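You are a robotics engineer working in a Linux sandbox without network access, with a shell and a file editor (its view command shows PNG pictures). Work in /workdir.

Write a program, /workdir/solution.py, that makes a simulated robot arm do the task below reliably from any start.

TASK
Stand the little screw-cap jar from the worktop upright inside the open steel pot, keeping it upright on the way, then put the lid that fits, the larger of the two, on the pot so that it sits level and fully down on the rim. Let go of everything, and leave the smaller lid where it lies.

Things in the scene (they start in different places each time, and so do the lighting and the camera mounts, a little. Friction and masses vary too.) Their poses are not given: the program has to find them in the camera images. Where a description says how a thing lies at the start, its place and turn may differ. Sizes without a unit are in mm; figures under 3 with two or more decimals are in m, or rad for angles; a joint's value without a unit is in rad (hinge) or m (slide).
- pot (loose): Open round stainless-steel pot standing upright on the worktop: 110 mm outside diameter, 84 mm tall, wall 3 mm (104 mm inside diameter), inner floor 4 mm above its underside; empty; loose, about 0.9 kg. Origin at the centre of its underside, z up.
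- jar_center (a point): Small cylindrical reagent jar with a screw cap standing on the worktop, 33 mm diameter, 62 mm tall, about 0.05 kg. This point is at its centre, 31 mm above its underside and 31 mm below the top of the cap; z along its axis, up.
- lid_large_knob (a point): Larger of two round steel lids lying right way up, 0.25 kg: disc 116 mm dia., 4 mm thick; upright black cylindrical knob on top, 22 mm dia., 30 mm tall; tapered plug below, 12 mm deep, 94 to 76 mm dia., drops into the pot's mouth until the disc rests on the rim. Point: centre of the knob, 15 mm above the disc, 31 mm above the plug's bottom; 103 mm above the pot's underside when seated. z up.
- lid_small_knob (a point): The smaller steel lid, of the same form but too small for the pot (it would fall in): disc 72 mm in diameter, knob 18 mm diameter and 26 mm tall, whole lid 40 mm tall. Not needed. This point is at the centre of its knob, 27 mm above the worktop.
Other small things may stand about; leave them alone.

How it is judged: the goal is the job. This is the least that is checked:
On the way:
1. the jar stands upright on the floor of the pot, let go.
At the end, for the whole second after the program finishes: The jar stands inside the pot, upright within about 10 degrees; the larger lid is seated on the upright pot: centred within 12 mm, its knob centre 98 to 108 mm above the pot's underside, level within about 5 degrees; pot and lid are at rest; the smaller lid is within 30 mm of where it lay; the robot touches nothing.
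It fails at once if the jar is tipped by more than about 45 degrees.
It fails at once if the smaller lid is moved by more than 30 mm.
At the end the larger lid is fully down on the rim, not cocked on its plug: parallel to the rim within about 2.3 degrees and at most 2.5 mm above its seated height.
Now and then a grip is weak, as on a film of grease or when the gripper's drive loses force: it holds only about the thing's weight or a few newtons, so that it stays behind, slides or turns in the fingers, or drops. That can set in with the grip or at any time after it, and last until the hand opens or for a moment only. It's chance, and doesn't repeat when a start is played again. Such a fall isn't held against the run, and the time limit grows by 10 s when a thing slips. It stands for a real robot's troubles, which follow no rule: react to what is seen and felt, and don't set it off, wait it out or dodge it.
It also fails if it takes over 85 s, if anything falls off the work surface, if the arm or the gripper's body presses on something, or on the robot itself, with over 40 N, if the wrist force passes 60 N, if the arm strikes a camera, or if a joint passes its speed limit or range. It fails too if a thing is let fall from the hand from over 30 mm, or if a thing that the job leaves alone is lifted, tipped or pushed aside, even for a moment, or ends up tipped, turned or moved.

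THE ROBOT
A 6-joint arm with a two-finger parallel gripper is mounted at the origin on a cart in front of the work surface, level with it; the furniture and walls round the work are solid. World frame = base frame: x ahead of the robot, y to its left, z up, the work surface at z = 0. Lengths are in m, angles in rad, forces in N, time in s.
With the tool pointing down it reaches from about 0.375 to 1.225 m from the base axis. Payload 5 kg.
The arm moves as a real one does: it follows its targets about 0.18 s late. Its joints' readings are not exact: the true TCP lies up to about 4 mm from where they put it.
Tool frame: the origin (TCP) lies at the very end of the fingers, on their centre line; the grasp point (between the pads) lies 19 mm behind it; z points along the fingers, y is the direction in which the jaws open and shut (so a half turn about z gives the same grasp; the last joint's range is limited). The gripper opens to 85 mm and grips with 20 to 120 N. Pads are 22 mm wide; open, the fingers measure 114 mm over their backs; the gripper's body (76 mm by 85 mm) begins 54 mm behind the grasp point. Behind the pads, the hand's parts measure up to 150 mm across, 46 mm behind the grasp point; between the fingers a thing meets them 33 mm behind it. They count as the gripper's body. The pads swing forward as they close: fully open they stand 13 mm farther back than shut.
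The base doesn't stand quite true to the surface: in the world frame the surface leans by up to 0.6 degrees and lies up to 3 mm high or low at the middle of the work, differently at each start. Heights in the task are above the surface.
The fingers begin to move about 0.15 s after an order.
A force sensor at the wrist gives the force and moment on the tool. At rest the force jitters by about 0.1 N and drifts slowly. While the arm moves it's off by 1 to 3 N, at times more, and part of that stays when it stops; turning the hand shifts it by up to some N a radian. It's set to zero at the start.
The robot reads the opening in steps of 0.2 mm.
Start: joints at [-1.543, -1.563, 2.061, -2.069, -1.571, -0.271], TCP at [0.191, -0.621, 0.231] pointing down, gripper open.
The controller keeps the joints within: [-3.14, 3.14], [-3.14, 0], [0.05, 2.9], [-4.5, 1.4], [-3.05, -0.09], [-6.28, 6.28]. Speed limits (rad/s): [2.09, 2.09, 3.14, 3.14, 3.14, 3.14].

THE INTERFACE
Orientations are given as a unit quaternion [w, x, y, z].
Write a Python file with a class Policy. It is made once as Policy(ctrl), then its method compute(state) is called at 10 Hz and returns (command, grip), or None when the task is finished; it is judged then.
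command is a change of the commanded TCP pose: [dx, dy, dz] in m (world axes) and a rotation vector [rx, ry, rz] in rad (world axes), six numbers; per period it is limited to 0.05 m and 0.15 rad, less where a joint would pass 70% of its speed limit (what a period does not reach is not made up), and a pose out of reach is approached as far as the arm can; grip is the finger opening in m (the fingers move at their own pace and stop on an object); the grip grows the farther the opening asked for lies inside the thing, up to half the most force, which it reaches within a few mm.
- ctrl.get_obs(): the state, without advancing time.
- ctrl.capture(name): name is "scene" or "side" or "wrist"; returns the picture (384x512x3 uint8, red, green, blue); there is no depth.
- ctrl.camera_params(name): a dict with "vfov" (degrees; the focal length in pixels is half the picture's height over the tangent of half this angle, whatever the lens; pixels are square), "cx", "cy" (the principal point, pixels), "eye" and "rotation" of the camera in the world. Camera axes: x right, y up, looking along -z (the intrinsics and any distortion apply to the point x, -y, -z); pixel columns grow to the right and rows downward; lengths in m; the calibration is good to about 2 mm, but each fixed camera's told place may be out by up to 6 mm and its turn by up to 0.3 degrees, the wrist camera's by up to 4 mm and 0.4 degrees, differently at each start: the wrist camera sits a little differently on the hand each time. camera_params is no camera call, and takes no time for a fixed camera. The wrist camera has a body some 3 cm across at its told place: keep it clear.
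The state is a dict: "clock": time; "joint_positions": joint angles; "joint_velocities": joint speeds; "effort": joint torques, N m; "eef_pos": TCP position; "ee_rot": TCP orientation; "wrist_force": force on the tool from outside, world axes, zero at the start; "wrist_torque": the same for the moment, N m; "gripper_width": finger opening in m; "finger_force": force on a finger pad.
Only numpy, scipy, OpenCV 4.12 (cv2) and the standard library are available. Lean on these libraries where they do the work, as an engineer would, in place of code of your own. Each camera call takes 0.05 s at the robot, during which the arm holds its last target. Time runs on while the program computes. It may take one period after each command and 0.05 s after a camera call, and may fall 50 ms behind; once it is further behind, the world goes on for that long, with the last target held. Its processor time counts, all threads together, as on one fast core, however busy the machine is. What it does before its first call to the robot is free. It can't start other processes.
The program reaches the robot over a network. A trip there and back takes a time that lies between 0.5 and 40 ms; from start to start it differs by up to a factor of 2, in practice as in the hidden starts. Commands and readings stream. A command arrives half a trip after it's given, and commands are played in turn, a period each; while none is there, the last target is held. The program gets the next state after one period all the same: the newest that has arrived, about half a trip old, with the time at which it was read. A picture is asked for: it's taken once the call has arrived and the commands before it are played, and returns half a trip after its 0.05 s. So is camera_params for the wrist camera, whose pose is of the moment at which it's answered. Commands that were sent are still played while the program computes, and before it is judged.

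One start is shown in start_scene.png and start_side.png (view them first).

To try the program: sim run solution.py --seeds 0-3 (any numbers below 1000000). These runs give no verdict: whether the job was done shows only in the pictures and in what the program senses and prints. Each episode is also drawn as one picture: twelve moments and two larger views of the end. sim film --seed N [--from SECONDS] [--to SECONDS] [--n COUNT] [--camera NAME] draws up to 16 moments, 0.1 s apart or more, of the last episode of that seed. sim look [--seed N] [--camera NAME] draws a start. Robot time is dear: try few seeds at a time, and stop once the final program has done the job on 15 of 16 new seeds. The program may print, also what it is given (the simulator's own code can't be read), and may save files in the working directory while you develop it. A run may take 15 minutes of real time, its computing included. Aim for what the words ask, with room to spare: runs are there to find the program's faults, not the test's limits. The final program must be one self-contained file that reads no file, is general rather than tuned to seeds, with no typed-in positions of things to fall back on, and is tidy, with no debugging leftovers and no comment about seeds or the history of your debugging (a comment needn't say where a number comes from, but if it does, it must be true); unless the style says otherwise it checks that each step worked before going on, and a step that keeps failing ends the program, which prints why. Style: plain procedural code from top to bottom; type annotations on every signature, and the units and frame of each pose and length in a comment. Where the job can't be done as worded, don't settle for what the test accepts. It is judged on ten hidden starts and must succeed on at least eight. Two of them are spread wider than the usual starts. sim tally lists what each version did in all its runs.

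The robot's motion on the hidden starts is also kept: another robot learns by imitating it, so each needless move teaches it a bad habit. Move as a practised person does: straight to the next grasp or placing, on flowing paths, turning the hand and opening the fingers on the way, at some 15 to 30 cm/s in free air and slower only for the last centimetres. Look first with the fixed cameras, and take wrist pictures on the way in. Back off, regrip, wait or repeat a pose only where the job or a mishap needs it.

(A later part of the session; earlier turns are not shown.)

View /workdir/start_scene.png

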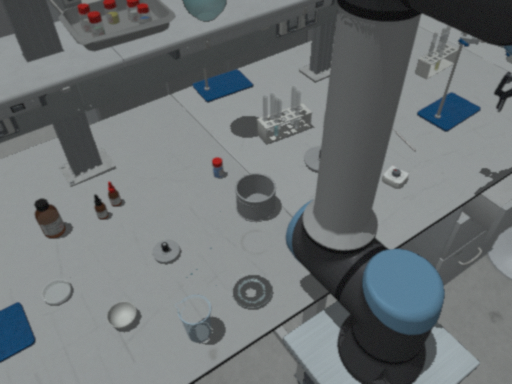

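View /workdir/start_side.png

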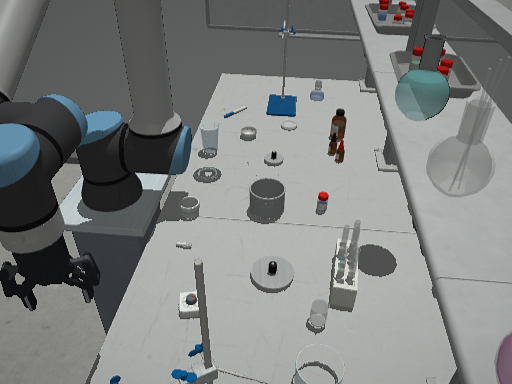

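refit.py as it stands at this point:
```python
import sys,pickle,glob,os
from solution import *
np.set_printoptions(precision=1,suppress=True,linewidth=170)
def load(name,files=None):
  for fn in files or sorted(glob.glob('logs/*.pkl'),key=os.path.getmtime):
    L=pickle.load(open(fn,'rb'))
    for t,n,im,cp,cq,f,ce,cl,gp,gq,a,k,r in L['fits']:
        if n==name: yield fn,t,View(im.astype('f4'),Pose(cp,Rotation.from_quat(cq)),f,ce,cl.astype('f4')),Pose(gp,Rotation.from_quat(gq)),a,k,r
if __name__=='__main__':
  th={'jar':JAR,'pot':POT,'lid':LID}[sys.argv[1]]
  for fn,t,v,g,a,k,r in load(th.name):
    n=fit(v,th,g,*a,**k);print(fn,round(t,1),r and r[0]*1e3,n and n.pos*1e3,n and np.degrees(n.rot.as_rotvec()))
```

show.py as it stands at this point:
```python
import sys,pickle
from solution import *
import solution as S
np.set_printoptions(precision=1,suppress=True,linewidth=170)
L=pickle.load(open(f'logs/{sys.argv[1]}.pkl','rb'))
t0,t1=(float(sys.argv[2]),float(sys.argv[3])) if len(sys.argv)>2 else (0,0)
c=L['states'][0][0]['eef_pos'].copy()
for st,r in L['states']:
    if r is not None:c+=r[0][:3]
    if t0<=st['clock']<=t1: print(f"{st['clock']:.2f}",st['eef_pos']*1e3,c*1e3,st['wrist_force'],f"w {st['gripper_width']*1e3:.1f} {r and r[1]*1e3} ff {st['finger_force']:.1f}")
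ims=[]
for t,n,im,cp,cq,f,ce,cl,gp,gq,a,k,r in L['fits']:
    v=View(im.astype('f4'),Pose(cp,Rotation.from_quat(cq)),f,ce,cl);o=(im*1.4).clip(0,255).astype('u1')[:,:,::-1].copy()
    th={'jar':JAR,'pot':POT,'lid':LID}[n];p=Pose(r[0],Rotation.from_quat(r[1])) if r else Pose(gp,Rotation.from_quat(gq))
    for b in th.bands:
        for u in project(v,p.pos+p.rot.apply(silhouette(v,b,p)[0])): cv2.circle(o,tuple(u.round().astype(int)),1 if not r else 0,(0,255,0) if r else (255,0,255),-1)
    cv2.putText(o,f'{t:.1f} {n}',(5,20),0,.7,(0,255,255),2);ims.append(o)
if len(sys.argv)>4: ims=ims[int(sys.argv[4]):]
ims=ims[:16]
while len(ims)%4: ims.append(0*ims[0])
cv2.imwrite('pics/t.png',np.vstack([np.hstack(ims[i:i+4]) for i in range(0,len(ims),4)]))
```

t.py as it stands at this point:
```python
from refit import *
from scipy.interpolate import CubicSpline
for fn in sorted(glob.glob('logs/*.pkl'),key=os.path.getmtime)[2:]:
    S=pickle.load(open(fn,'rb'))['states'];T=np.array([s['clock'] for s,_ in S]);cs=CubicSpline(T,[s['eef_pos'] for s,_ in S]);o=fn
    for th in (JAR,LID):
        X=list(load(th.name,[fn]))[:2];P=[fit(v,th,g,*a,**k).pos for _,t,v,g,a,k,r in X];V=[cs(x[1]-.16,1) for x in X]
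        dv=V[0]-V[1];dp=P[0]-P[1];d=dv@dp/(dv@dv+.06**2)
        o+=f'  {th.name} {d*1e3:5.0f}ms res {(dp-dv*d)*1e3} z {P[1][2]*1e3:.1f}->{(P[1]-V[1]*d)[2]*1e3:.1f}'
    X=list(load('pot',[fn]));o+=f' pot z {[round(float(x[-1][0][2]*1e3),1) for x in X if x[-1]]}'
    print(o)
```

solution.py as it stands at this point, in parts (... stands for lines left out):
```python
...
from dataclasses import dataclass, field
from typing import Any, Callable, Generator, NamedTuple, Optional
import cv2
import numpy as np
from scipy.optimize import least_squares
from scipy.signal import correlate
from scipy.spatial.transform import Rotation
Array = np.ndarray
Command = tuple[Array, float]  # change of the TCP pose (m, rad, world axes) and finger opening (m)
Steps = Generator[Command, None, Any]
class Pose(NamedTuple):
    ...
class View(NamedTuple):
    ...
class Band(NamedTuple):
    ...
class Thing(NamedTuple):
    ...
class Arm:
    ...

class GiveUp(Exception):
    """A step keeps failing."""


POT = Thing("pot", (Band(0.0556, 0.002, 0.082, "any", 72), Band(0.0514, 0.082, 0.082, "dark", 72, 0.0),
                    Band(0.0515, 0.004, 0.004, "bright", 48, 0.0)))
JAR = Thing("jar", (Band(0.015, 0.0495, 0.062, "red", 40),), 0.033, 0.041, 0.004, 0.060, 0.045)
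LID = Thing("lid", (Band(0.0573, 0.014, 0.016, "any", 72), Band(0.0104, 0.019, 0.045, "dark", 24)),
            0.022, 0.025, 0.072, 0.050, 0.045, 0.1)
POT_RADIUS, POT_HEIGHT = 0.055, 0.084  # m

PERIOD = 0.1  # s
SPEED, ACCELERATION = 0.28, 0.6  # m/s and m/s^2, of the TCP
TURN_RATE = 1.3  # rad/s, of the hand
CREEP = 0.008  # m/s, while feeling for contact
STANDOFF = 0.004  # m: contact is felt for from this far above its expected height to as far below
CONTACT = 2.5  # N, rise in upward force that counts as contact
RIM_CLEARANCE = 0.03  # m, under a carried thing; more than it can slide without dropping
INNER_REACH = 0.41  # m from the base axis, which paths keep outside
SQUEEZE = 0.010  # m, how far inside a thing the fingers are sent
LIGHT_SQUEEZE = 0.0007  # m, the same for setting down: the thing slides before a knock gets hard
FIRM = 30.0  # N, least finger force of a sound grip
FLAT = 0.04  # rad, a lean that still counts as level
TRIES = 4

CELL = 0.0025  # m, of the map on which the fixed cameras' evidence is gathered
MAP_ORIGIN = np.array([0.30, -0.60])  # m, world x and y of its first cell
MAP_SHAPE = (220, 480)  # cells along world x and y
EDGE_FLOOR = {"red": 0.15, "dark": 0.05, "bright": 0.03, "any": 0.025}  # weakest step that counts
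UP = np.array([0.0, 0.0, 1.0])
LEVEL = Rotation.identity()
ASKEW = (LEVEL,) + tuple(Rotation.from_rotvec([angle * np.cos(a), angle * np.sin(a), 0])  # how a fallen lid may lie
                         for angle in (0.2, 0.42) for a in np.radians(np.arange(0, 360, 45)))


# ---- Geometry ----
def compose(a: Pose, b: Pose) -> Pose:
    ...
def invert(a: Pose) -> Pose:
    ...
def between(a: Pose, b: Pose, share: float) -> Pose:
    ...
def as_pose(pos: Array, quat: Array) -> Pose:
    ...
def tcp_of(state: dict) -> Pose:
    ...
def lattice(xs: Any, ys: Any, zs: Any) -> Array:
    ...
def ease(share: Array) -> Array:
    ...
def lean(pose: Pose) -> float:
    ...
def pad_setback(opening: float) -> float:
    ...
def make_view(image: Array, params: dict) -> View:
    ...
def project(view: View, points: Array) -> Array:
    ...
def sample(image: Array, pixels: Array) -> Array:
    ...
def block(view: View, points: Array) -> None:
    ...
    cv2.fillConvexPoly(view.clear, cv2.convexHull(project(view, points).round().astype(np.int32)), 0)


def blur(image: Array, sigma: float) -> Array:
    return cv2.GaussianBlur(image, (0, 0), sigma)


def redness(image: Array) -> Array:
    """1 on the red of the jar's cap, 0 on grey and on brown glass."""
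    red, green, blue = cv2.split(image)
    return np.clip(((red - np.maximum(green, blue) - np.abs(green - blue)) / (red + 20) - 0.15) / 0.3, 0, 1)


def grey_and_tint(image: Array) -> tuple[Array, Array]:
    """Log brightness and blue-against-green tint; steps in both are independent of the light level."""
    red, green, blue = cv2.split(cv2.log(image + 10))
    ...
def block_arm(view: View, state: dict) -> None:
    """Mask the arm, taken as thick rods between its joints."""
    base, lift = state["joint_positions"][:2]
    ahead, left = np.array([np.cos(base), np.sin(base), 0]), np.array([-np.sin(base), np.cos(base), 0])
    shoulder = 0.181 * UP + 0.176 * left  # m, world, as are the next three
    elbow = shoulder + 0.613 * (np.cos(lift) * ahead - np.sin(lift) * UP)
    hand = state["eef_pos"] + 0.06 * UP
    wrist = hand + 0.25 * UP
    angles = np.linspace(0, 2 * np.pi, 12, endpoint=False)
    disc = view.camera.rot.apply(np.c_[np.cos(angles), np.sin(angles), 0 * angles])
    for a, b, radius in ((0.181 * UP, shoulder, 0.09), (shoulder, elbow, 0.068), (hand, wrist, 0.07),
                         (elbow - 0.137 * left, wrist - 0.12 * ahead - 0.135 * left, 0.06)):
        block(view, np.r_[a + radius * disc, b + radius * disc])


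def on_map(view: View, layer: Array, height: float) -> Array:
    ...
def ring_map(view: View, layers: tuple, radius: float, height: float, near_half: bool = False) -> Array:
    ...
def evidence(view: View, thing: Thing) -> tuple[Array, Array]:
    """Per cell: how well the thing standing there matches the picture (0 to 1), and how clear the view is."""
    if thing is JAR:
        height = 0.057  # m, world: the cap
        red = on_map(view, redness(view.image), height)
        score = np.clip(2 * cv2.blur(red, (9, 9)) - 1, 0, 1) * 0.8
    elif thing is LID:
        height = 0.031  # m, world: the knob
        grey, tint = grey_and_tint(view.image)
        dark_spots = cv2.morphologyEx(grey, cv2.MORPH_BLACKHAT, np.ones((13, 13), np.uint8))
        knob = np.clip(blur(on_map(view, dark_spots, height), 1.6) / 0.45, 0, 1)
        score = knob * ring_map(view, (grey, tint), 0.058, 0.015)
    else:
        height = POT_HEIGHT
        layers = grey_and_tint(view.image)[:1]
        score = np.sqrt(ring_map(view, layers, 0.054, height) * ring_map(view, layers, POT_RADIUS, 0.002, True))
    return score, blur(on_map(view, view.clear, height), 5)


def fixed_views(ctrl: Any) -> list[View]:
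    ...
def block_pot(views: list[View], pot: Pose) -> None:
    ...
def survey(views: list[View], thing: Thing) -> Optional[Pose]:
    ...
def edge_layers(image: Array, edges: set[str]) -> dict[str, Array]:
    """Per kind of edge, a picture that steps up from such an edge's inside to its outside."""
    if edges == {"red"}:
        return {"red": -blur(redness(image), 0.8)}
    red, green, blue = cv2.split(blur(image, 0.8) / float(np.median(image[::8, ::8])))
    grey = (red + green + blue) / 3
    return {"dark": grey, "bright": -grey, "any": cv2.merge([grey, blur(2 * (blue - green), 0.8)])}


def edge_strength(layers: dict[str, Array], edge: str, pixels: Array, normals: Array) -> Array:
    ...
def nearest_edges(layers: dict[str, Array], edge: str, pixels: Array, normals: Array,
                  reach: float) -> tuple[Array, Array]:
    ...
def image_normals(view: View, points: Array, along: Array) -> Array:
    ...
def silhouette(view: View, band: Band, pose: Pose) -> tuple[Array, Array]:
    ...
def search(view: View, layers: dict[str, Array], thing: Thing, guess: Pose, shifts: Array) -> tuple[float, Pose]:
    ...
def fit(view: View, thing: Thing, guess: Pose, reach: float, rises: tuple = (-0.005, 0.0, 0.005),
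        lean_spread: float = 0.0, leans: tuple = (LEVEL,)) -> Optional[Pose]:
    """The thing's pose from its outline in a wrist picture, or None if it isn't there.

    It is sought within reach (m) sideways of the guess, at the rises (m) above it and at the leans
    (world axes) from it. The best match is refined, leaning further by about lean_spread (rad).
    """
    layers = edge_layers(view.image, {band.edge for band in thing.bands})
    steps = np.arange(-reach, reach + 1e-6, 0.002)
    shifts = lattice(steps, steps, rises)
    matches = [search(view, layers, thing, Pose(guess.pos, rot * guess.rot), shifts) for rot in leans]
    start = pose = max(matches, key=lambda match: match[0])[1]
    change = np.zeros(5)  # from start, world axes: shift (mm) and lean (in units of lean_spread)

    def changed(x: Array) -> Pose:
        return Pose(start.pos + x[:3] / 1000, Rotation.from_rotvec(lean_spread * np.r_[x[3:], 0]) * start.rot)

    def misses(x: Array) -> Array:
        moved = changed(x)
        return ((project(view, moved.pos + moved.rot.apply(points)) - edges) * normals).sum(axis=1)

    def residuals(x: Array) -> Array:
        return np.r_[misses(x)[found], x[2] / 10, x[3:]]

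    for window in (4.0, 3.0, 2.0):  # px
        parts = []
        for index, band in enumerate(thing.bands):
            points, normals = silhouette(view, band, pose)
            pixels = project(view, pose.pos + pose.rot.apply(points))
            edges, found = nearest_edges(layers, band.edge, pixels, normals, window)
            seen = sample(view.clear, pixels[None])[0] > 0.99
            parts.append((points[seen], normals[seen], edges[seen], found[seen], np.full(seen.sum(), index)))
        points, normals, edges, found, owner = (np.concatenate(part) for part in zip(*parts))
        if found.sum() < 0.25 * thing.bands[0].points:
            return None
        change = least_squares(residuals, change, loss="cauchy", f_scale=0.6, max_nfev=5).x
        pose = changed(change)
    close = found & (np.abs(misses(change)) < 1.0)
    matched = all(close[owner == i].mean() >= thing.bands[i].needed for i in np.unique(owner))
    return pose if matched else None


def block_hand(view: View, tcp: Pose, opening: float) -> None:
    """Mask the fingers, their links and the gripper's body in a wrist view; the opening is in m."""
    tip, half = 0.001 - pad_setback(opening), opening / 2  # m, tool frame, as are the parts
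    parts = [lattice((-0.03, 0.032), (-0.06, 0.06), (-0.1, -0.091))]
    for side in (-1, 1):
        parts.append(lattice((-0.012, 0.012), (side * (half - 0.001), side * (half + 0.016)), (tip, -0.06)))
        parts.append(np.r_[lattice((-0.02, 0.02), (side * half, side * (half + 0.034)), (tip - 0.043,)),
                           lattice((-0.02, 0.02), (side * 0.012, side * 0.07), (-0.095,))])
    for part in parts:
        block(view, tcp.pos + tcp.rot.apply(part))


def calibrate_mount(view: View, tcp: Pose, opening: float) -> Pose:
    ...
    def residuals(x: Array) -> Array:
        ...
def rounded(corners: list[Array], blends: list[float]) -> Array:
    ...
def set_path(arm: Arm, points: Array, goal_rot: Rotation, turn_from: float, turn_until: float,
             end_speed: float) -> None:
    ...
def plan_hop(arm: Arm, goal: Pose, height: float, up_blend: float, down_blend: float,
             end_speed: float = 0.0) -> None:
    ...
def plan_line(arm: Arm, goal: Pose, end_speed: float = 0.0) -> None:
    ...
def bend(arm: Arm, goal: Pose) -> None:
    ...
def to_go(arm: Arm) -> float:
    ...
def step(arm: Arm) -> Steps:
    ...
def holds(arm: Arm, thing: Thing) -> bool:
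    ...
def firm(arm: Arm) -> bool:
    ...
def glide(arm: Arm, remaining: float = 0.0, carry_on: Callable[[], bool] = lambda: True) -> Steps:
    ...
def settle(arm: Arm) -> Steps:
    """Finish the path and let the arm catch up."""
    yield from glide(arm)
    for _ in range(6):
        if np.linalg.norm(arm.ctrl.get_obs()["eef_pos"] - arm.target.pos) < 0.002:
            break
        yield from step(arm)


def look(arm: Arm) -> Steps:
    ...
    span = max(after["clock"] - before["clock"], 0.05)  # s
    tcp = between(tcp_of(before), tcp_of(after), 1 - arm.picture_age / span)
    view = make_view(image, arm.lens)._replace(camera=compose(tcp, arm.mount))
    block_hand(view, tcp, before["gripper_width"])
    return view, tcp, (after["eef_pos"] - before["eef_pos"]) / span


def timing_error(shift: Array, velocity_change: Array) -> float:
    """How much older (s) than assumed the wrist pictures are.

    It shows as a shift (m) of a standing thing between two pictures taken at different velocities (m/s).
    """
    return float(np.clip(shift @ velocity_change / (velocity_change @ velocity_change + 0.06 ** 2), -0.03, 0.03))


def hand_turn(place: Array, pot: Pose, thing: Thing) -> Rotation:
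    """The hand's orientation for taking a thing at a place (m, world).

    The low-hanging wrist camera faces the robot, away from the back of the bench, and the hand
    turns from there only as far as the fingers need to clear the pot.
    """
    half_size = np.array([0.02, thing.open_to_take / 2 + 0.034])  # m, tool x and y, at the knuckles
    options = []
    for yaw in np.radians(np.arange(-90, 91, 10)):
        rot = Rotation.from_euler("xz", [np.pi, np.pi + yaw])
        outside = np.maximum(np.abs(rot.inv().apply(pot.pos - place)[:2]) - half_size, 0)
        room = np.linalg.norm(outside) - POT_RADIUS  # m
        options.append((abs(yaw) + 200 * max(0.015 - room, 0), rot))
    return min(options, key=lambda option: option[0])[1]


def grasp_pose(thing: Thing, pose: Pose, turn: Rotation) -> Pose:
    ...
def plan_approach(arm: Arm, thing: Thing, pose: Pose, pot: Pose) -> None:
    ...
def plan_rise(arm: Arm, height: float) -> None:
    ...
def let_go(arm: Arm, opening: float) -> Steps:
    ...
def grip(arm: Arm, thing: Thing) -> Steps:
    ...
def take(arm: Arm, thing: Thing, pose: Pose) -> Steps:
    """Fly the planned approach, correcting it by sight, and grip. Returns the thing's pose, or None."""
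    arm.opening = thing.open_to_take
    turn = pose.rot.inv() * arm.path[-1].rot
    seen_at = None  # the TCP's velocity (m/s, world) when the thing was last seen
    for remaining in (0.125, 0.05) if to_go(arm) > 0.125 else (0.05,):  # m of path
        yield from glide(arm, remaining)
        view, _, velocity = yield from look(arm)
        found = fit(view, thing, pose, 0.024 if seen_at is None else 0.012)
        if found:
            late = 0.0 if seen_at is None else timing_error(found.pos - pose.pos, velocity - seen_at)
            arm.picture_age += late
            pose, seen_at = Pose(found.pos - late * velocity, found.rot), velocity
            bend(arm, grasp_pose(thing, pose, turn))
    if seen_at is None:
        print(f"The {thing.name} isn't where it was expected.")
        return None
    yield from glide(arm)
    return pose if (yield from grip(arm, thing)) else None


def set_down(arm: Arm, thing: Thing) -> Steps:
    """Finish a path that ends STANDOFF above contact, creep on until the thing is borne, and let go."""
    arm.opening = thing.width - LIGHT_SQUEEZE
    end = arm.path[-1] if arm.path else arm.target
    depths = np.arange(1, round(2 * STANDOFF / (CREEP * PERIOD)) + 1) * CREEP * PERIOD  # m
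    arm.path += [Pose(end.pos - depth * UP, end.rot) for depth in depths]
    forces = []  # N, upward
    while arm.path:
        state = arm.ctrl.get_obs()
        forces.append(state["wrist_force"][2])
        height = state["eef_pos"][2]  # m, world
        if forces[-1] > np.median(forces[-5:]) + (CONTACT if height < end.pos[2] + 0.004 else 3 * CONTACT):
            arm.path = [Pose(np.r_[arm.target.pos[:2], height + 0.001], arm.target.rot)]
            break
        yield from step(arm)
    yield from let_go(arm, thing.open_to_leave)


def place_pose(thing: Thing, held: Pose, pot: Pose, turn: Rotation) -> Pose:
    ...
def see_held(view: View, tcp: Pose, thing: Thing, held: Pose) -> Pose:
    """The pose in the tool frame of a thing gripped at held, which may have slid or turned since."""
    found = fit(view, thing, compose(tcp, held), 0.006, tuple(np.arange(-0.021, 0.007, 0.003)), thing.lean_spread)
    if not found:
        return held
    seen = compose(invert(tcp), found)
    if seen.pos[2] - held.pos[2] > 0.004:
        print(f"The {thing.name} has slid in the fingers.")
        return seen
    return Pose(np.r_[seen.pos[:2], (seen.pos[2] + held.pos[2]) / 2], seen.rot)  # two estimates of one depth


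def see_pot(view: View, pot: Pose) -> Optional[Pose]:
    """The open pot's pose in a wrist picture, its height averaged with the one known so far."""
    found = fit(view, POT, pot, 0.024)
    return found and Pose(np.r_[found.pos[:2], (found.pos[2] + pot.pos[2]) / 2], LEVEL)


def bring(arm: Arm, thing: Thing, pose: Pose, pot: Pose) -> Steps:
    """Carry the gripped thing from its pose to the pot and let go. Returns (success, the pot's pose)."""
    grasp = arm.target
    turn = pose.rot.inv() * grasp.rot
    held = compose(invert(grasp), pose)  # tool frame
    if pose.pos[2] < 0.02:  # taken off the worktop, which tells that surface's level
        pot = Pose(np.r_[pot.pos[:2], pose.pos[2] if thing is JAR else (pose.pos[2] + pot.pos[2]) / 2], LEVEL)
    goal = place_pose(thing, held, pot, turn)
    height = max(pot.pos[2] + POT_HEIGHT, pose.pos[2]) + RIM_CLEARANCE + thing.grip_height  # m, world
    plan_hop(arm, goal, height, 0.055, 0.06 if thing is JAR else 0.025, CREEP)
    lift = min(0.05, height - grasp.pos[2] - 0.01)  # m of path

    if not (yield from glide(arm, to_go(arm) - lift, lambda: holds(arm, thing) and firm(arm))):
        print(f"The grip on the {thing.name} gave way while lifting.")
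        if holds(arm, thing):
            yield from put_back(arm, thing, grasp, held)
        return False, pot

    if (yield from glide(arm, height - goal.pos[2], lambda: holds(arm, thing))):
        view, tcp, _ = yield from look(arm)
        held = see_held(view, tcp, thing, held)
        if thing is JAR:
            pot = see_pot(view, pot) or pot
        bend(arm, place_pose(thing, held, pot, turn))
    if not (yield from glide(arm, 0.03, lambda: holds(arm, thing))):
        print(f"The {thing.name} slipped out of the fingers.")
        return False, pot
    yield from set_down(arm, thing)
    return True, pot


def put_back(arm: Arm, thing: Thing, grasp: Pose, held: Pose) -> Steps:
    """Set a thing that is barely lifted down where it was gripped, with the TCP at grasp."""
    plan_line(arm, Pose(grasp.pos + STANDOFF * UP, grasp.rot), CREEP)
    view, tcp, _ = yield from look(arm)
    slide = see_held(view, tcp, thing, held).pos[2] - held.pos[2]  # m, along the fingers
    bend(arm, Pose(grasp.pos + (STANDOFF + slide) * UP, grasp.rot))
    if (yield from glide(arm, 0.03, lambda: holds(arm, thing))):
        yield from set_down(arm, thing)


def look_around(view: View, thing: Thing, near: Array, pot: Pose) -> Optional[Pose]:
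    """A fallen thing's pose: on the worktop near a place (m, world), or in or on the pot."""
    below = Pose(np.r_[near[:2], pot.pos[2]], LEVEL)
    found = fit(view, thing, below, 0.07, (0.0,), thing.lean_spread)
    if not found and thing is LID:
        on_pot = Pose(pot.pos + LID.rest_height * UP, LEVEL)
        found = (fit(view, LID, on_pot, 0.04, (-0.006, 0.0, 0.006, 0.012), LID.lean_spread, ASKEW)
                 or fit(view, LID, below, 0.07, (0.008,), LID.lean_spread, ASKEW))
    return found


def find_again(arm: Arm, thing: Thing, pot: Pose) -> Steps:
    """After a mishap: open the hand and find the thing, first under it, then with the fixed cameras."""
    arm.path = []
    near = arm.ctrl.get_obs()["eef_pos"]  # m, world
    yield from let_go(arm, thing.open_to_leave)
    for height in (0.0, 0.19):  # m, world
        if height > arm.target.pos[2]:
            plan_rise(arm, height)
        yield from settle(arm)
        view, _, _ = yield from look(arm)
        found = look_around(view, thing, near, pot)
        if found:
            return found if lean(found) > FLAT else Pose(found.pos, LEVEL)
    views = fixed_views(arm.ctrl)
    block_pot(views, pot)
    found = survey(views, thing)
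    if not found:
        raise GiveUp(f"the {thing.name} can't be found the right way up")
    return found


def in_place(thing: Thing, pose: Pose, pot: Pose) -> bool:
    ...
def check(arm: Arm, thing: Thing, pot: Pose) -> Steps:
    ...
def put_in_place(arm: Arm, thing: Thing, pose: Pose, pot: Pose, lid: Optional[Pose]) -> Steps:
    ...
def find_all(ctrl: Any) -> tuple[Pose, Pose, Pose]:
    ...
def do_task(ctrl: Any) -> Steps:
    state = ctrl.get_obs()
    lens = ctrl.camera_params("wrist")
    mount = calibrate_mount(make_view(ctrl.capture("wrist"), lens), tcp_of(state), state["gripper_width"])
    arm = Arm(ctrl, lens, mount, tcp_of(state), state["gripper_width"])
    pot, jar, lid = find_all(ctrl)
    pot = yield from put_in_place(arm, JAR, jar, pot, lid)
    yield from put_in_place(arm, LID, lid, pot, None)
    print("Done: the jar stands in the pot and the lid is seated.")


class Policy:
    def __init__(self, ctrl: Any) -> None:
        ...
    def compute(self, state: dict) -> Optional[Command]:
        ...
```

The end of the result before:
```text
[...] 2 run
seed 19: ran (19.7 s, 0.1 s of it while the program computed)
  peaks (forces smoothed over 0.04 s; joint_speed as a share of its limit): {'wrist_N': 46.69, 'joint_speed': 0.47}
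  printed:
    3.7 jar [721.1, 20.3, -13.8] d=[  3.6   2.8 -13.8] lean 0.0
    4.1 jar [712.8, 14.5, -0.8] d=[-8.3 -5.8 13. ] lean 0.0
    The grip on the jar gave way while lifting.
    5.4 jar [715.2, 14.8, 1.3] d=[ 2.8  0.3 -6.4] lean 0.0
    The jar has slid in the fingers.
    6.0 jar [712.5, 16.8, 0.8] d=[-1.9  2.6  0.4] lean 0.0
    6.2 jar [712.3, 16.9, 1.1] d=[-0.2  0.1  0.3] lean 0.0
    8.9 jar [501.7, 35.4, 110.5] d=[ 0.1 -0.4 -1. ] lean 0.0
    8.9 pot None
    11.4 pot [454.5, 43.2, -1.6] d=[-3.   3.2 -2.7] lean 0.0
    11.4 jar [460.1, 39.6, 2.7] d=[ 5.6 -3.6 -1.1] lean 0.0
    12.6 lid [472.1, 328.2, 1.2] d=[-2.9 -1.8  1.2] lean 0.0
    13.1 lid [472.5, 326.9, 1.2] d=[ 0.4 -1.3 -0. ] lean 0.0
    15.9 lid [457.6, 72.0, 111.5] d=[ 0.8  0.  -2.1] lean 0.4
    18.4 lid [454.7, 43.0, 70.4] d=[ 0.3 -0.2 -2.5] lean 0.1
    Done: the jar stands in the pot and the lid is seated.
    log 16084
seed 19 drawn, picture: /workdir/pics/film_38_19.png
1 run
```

```bash
cd /workdir; python3 mkdev.py; cat >> dev.py <<'E'
def grip(arm,thing):
    raise GiveUp('probe')
    yield
E
sim run dev.py --seeds 15; cat > jarv.py <<'E'
from refit import *
ims=[]
for fn in sorted(glob.glob('logs/*.pkl'),key=os.path.getmtime)[-2:]:
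  for fn,t,v,g,a,k,r in list(load('jar',[fn]))[:2]:
    p=fit(v,JAR,g,*a,**k) or g;print(fn,t,p.pos*1e3)
    P,N=silhouette(v,JAR.bands[0],p);px=project(v,p.pos+P);c=px.mean(0).astype(int)-40
    col=[]
    for im in (v.image[:,:,::-1]*1.3,np.dstack([redness(v.image)*255]*3)):
        o=cv2.resize(im[c[1]:c[1]+80,c[0]:c[0]+80].clip(0,255).astype('u1'),None,fx=6,fy=6,interpolation=cv2.INTER_NEAREST)
        for u in px:cv2.circle(o,tuple(((u-c)*6+3).round().astype(int)),2,(0,255,0),-1)
        col.append(o)
    ims.append(np.vstack(col))
cv2.imwrite('pics/t.png',np.hstack(ims))
E
python3 jarv.py; sim film --seed 18 --from 13.6 --to 17.5 --n 8 --camera wrist
```

View /workdir/pics/t.png

View /workdir/pics/film_37_18.png

```text
seed 15: ran (6.58 s, 0.16 s of it while the program computed)
  peaks (forces smoothed over 0.04 s; joint_speed as a share of its limit): {'wrist_N': 1.78, 'joint_speed': 0.45}
  printed:
    4.4 jar [657.7, 309.9, -29.6] d=[ 12.7  14.9 -29.6] lean 0.0
    4.9 jar [656.9, 302.1, -28.9] d=[-0.8 -7.9  0.7] lean 0.0
    Giving up: probe.
    log 7645
seed 15 drawn, picture: /workdir/pics/film_39_15.png
1 run
logs/16084.pkl 3.6667 [721.1  20.3 -13.8]
logs/16084.pkl 4.125 [712.8  14.5  -0.8]
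logs/7645.pkl 4.4083 [657.7 309.9 -29.6]
logs/7645.pkl 4.875 [656.9 302.1 -28.9]
picture: /workdir/pics/part_1_18.png
```

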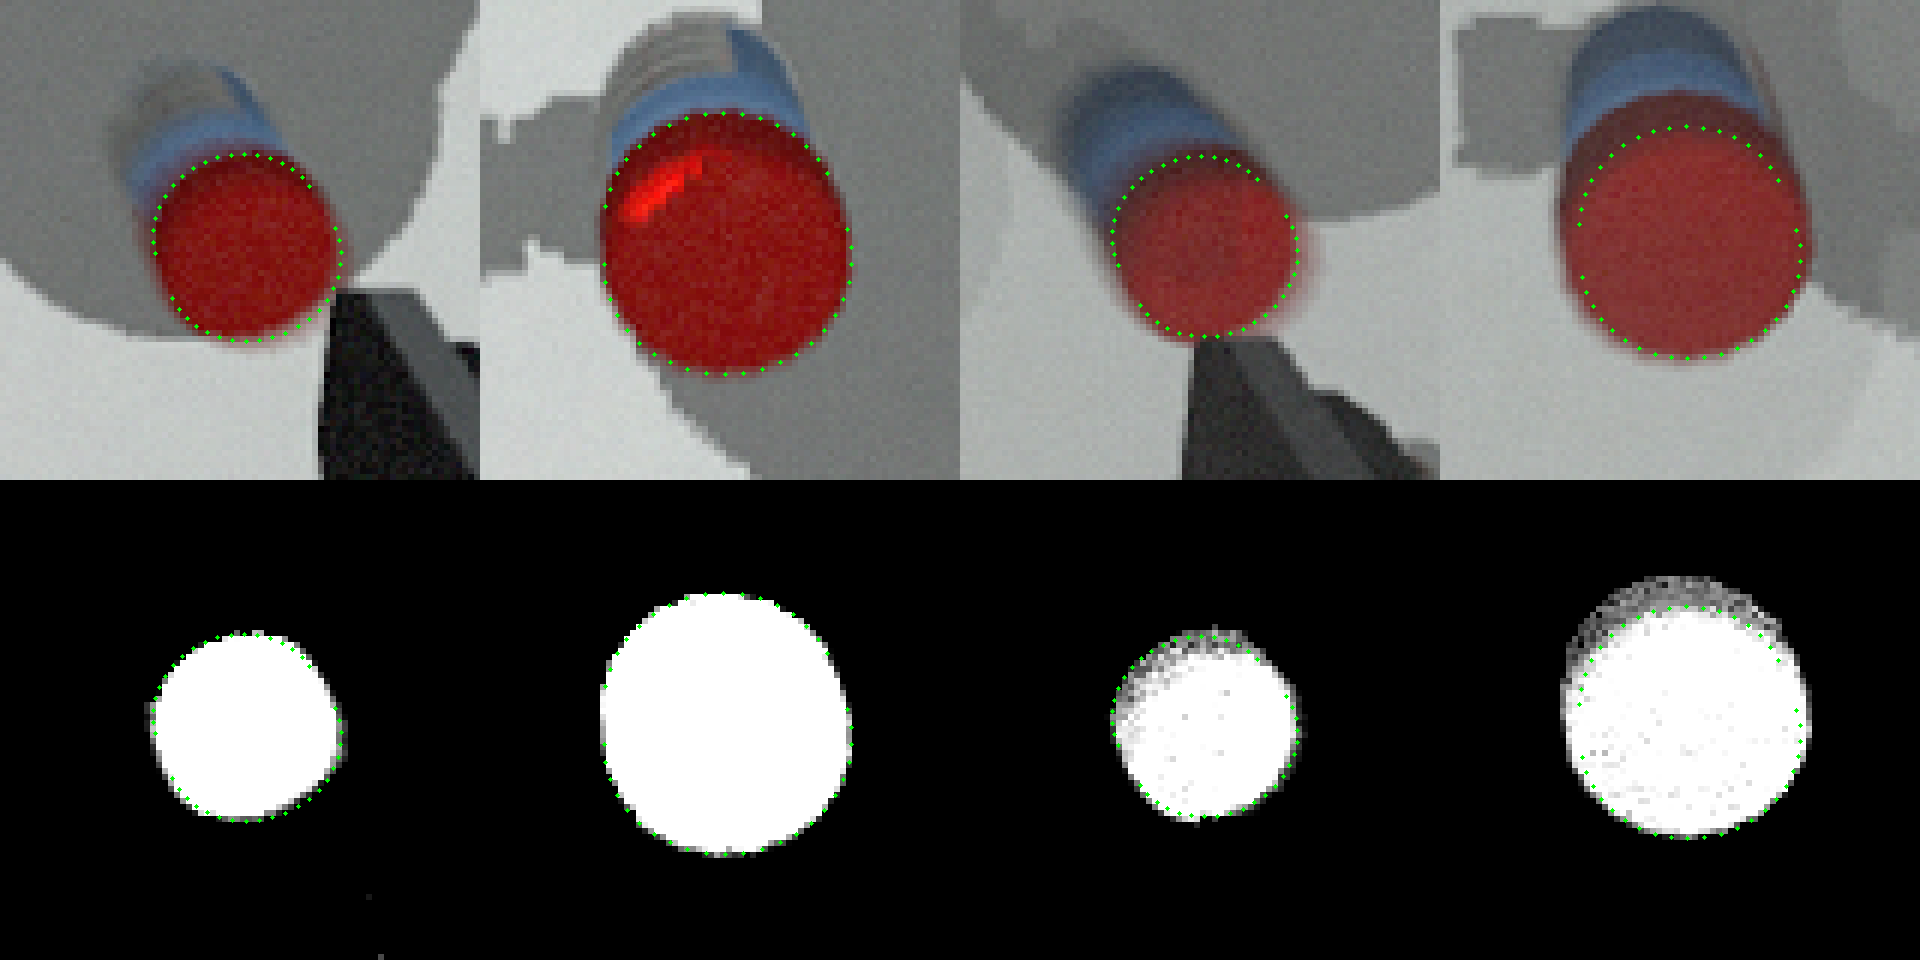

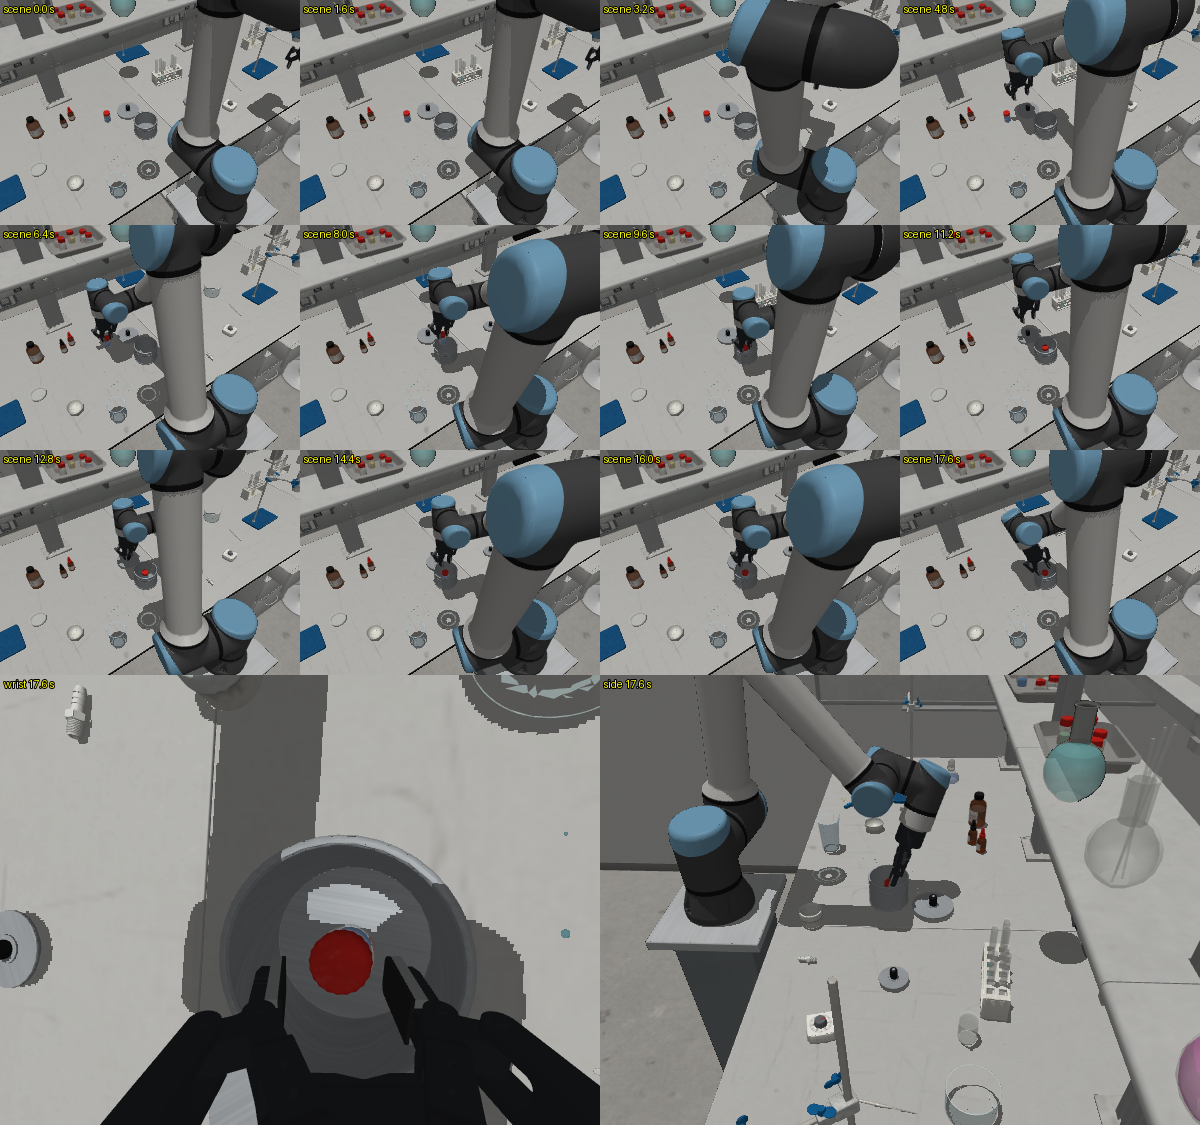

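```bash
cd /workdir; python3 show.py 16084 4.9 6.1; python3 show.py 45195 12.6 13.8; python3 show.py 2852 4.1 5.2; python3 - <<'E'
s=open('solution.py').read()
def rep(a,b):
    global s
    assert s.count(a)==1,a
    s=s.replace(a,b)
rep('''def redness(image: Array) -> Array:
    """1 on the red of the jar's cap, 0 on grey and on brown glass."""
    red, green, blue = cv2.split(image)
    return np.clip(((red - np.maximum(green, blue) - np.abs(green - blue)) / (red + 20) - 0.15) / 0.3, 0, 1)''',
'''def redness(image: Array, low: float, high: float) -> Array:
    """Per pixel, 0 to 1 as its share of pure red goes from low to high; brown counts for little."""
    red, green, blue = cv2.split(image)
    share = (red - np.maximum(green, blue) - np.abs(green - blue)) / (red + 20)
    return np.clip((share - low) / (high - low), 0, 1)''')
rep("redness(view.image), height","redness(view.image, 0.15, 0.4), height")
rep("-blur(redness(image), 0.8)","-blur(redness(image, 0.05, 0.27), 0.8)")
rep('''    return {"dark": grey, "bright": -grey,''','''    not_red = grey + 2 * np.maximum(red - green - 0.15, 0)  # the shaded cap must not pass for a knob
    return {"dark": not_red, "bright": -grey,''')
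rep('''    matched = all(close[owner == i].mean() >= thing.bands[i].needed for i in np.unique(owner))''',
'''    matched = all(close[owner == i].sum() >= band.needed * max((owner == i).sum(), 0.4 * band.points)
                  for i, band in enumerate(thing.bands))''')
rep('''def block_hand(''','''def near_level(view: View, thing: Thing, pose: Pose, level: float, slack: float) -> Pose:
    """A fitted pose, slid along the line of sight to within slack (m) of a height (m, world).

    A picture tells a thing's direction far more surely than its distance.
    """
    sight = pose.pos + thing.bands[0].high * UP - view.camera.pos
    rise = np.clip(pose.pos[2], level - slack, level + slack) - pose.pos[2]  # m
    return Pose(pose.pos + rise * sight / sight[2], pose.rot)


def block_hand(''')
a=s.index('def timing_error');b=s.index('def hand_turn')
s=s[:a]+'''def timing_error(shift: Array, velocity_change: Array, sight: Array) -> float:
    """How much older (s) than assumed the wrist pictures are.

    It shows as a standing thing's shift (m), across the first line of sight, between two pictures
    whose TCP velocities differ by velocity_change (m/s). All three are in world axes.
    """
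    across = velocity_change - sight * (velocity_change @ sight) / (sight @ sight)
    return float(np.clip(shift @ across / (across @ across + 0.06 ** 2), -0.03, 0.03))


'''+s[b:]
a=s.index('    seen_at = None');b=s.index('''    yield from glide(arm)
    return pose if (yield from grip''')
s=s[:a]+'''    level = pose.pos[2]  # m, world
    far = None
    if to_go(arm) > 0.125:
        yield from glide(arm, 0.125)
        far_view, _, far_velocity = yield from look(arm)
        far = fit(far_view, thing, pose, 0.024)
    if far:
        pose = near_level(far_view, thing, far, level, 0.0)
        bend(arm, grasp_pose(thing, pose, turn))

    yield from glide(arm, 0.05)
    view, _, velocity = yield from look(arm)
    near = fit(view, thing, pose, 0.014 if far else 0.024)
    if not near:
        print(f"The {thing.name} isn't where it was expected.")
        return None
    if far:
        late = timing_error(near.pos - pose.pos, velocity - far_velocity, pose.pos - far_view.camera.pos)
        arm.picture_age += late
        near = Pose(near.pos - late * velocity, near.rot)
    pose = near_level(view, thing, near, level, LEVEL_SLACK)
    bend(arm, grasp_pose(thing, pose, turn))
'''+s[b:]
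rep("FLAT = 0.04","LEVEL_SLACK = 0.006  # m, the most a picture may correct a standing thing's height by\nFLAT = 0.04")
rep("0.033, 0.041, 0.004","0.033, 0.042, 0.004")
rep('''    arm.opening = thing.width - LIGHT_SQUEEZE
    end =''','''    end =''')
rep('''  # m, world
        if forces[-1] >''','''  # m, world
        if height < end.pos[2] + 0.05 and firm(arm):
            arm.opening = thing.width - LIGHT_SQUEEZE
        if forces[-1] >''')
rep('''    return found and Pose(np.r_[found.pos[:2], (found.pos[2] + pot.pos[2]) / 2], LEVEL)''','''    if not found:
        return None
    found = near_level(view, POT, found, pot.pos[2], LEVEL_SLACK)
    return Pose(np.r_[found.pos[:2], (found.pos[2] + pot.pos[2]) / 2], LEVEL)''')
rep('''    view, tcp, _ = yield from look(arm)
    slide''','''    yield from glide(arm, 0.04)
    view, tcp, _ = yield from look(arm)
    slide''')
a=s.index('def look_around');b=s.index('def find_again')
s=s[:a]+'''def look_around(view: View, thing: Thing, near: Array, pot: Pose, askew: bool) -> Optional[Pose]:
    """A fallen thing's pose: in or on the pot, or on the worktop near a place (m, world)."""
    below = Pose(np.r_[near[:2], pot.pos[2]], LEVEL)
    if thing is LID:
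        if np.linalg.norm(near[:2] - pot.pos[:2]) < 0.12:
            on_pot = Pose(pot.pos + LID.rest_height * UP, LEVEL)
            found = fit(view, LID, on_pot, 0.04, (-0.006, 0.0, 0.006, 0.012), LID.lean_spread, ASKEW)
            if found:
                return found
        block_pot([view], pot)
    found = fit(view, thing, below, 0.12, (0.0,), thing.lean_spread)
    if not found and thing is LID and askew:
        found = fit(view, LID, below, 0.07, (0.008,), LID.lean_spread, ASKEW)
    if found and lean(found) < FLAT:
        return near_level(view, thing, Pose(found.pos, LEVEL), pot.pos[2], LEVEL_SLACK)
    return found


'''+s[b:]
rep('''look_around(view, thing, near, pot)
        if found:
            return found if lean(found) > FLAT else Pose(found.pos, LEVEL)''','''look_around(view, thing, near, pot, askew=height > 0)
        if found:
            return found''')
rep('''right way up")
    return found''','''right way up")
    return Pose(np.r_[found.pos[:2], pot.pos[2]], LEVEL)''')
rep('''    yield from put_in_place(arm, LID, lid, pot, None)''','''    yield from put_in_place(arm, LID, Pose(np.r_[lid.pos[:2], pot.pos[2]], LEVEL), pot, None)''')
open('solution.py','w').write(s)
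E
cat > t.py <<'E'
from refit import *
from scipy.interpolate import CubicSpline
F=sorted(glob.glob('logs/*.pkl'),key=os.path.getmtime)[2:]
for r_,lo in [(.015,.0495),(.0152,.049),(.0153,.0495)]:
  th=JAR._replace(bands=(Band(r_,lo,.062,'red',40),));O=[]
  for fn in F:
    S=pickle.load(open(fn,'rb'))['states'];T=np.array([s['clock'] for s,_ in S]);cs=CubicSpline(T,[s['eef_pos'] for s,_ in S])
    X=list(load('jar',[fn]));V=[cs(x[1]-.16,1) for x in X];g=X[0][3]
    a=fit(X[0][2],th,g,.024);a=near_level(X[0][2],th,a,0,0);b=fit(X[1][2],th,a,.014)
    d=timing_error(b.pos-a.pos,V[1]-V[0],a.pos-X[0][2].camera.pos);z=(b.pos-d*V[1])
    pz=np.mean([x[-1][0][2] for x in load('pot',[fn]) if x[-1]] or [-.004])
    h=[0,0,0]
    if len(X)==4:
        c=fit(X[2][2],th,X[2][3],.006,(-.006,-.003,0,.003,.006,.009));h=(c.pos-(X[2][3].pos+z-X[1][-1][0]))*1e3
    O.append([(z[2]-pz)*1e3,*h])
    if r_==.0152:print(fn,round(d*1e3),(a.pos-z)*1e3,round(z[2]*1e3,1),round(pz*1e3,1),h)
  print(r_,lo,np.mean(O,0),np.std(O,0))
E
python3 t.py
```

```text
4.92 [713.   14.4  41.7] [712.6  14.4  44.5] [0.7 0.2 3.1] w 31.1 23.0 ff 59.7
5.03 [712.9  14.3  41.8] [712.6  14.4  53.4] [ 0.6  0.  -0. ] w 31.1 37.00000000000001 ff 59.4
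5.12 [712.5  14.4  43.1] [712.6  14.4  68.3] [ 0.2 -0.1 -1.2] w 31.1 37.00000000000001 ff 59.3
5.22 [712.4  14.4  48.3] [712.6  14.4  66. ] [ 0.2  0.2 -0.9] w 35.5 23.0 ff 0.0
5.39 [712.9  14.3  63.3] [712.6  14.4  60.5] [ 0.5 -0.1  1.1] w 37.1 32.300000000000004 ff 0.0
5.49 [713.   14.3  65.6] [712.6  14.4  56.4] [ 0.2 -0.   0.5] w 32.2 32.300000000000004 ff 0.0
5.59 [712.8  14.3  63.4] [712.6  14.4  54.1] [-0.1  0.2  0. ] w 28.9 32.300000000000004 ff 0.0
5.69 [713.2  14.4  60.2] [712.6  14.4  61.2] [-5.5  5.  31. ] w 32.4 45.0 ff 15.8
5.79 [715.   14.3  59.4] [712.6  14.4  61.2] [-7.4  6.5 48.8] w 32.4 45.0 ff 24.7
5.89 [714.4  14.2  60.3] [712.6  14.4  61.2] [-0.5  0.5  8. ] w 37.1 45.0 ff 3.8
5.99 [712.8  14.4  60.4] [712.6  14.7  58.9] [-0.2  0.  -0.4] w 45.1 60.0 ff 0.0
12.67 [603.1 187.3  27.5] [603.2 187.3  27.3] [ 0.2 -0.3  0.1] w 30.4 11.999999999999998 ff 0.0
12.77 [603.5 187.3  27.6] [603.2 187.3  30.3] [-1.1 -0.1  5.2] w 19.8 11.999999999999998 ff 58.9
12.87 [603.4 187.4  27.6] [603.2 187.3  38.9] [ 0.9  0.1 -0.3] w 19.8 11.999999999999998 ff 58.6
12.97 [602.9 187.3  28.8] [603.2 187.3  53.4] [ 0.1  0.1 -2.7] w 19.8 11.999999999999998 ff 58.6
13.07 [602.9 187.3  34. ] [603.2 187.3  51.2] [ 0.2 -0.4 -1. ] w 21.5 11.999999999999998 ff 6.6
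13.22 [603.4 187.4  48. ] [603.2 187.3  46.1] [0.4 0.5 1.5] w 18.6 21.3 ff 0.0
13.32 [603.5 187.4  50.6] [603.2 187.3  42.6] [ 0.3 -0.2  0.8] w 12.0 21.3 ff 0.0
13.43 [603.4 187.3  48.8] [603.2 187.3  40.8] [-0.1 -0.2  0.1] w 16.7 21.3 ff 0.0
13.53 [603.6 187.4  45.8] [603.2 187.3  46.8] [-3.6  0.5 18.3] w 21.3 45.0 ff 9.0
13.62 [603.7 187.4  43.5] [603.2 187.3  46.8] [0.2 0.3 8. ] w 21.3 45.0 ff 4.7
13.72 [603.3 187.3  44.4] [603.2 187.3  46.8] [-0.  -0.1  0.1] w 26.0 45.0 ff 0.0
4.15 [ 573.8 -162.9   40.4] [ 573.5 -162.7   42.9] [0.2 0.4 4.4] w 30.9 23.0 ff 59.6
4.25 [ 573.8 -162.9   40.4] [ 573.5 -162.7   51.3] [0.8 0.  1.6] w 30.9 23.0 ff 59.2
4.35 [ 573.4 -162.7   41.6] [ 573.5 -162.7   65.3] [ 0.4  0.2 -1.3] w 30.9 23.0 ff 59.3
4.45 [ 573.3 -162.6   46.5] [ 573.5 -162.7   85. ] [ 0.3 -0.3 -1.2] w 30.9 23.0 ff 59.3
4.55 [ 573.3 -162.6   56.4] [ 573.5 -162.7   82.3] [ 0.4 -0.2 -1.2] w 32.6 23.0 ff 6.8
4.72 [ 573.8 -162.9   78. ] [ 573.5 -162.7   74.2] [ 0.2 -0.2  1. ] w 30.2 23.0 ff 61.1
4.82 [ 573.8 -162.9   81.4] [ 573.5 -162.7   63.1] [0.6 0.1 0.6] w 30.2 23.0 ff 61.1
4.92 [ 573.7 -162.8   78.2] [ 573.5 -162.7   53.2] [0.4 0.2 0.3] w 30.2 32.0 ff 61.1
5.02 [ 573.6 -162.8   70.3] [ 573.5 -162.7   43.6] [ 0.3  0.  -0.4] w 30.2 32.0 ff 61.1
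5.12 [ 573.5 -162.7   60.9] [ 573.5 -162.7   35.8] [ 0.5  0.1 -0.7] w 32.0 32.0 ff 19.0
0.015 0.0495 [ 2.1 -0.5 -0.7 -1.2] [1.7 0.4 0.5 1.1]
logs/53254.pkl -5 [-3.  -2.1  4.8] -4.8 -3.9 [-0.2 -0.8 -0.6]
logs/33576.pkl -3 [-0.5 -0.2 -0.9] 0.9 -0.8 [ 0.5 -0.6 -2.9]
logs/31617.pkl -3 [-0.5  0.4 -1.5] 1.5 2.8 [-0.  -0.5 -1.7]
logs/68407.pkl 1 [-0.8 -0.1  1.8] -1.8 -0.0 [-0.3 -0.3 -0.7]
logs/89353.pkl -11 [-3.2 -1.   1.1] -1.1 0.4 [-0.3 -1.1 -1.6]
logs/55404.pkl -11 [-1.4 -2.6  0.2] -0.2 2.6 [-0.9 -1.4  0.9]
logs/18398.pkl 2 [-0.7 -0.   2.3] -2.3 -0.3 [-0.6 -0.1 -0.1]
logs/73323.pkl -7 [-3.  -2.1  3.5] -3.5 -1.1 [-0.6 -1.   1.1]
logs/69489.pkl -13 [-1.6 -3.3  0.6] -0.6 1.8 [-0.2 -1.5  0.3]
logs/69957.pkl 0 [-1.8 -1.1  4.1] -4.1 -4.4 [-0.8 -0.1 -0.8]
logs/6529.pkl -11 [-1.7 -2.  -0.9] 0.9 0.7 [-0.3 -1.5 -0.5]
logs/2852.pkl -12 [-3.3 -3.1  2.8] -2.8 -0.3 [0, 0, 0]
logs/93279.pkl -13 [-2.4 -3.   0.8] -0.8 -1.2 [-0.  -1.5 -0.4]
logs/23397.pkl -8 [-1.  -1.6 -0.5] 0.5 1.8 [-0.6 -1.1  0.2]
logs/45195.pkl 1 [ 1.1  1.6 -3.7] 3.7 1.2 [-0.4 -0.4 -1.7]
logs/16084.pkl 11 [ 1.6  2.8 -1.3] 1.3 -1.6 [0, 0, 0]
logs/7645.pkl 13 [-0.9  2.1  4.3] -4.3 -4.0 [0, 0, 0]
0.0152 0.049 [-0.7 -0.3 -0.7 -0.5] [1.7 0.3 0.6 1. ]
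0.0153 0.0495 [-1.2 -0.5 -0.8 -0. ] [1.8 0.4 0.6 0.9]
```

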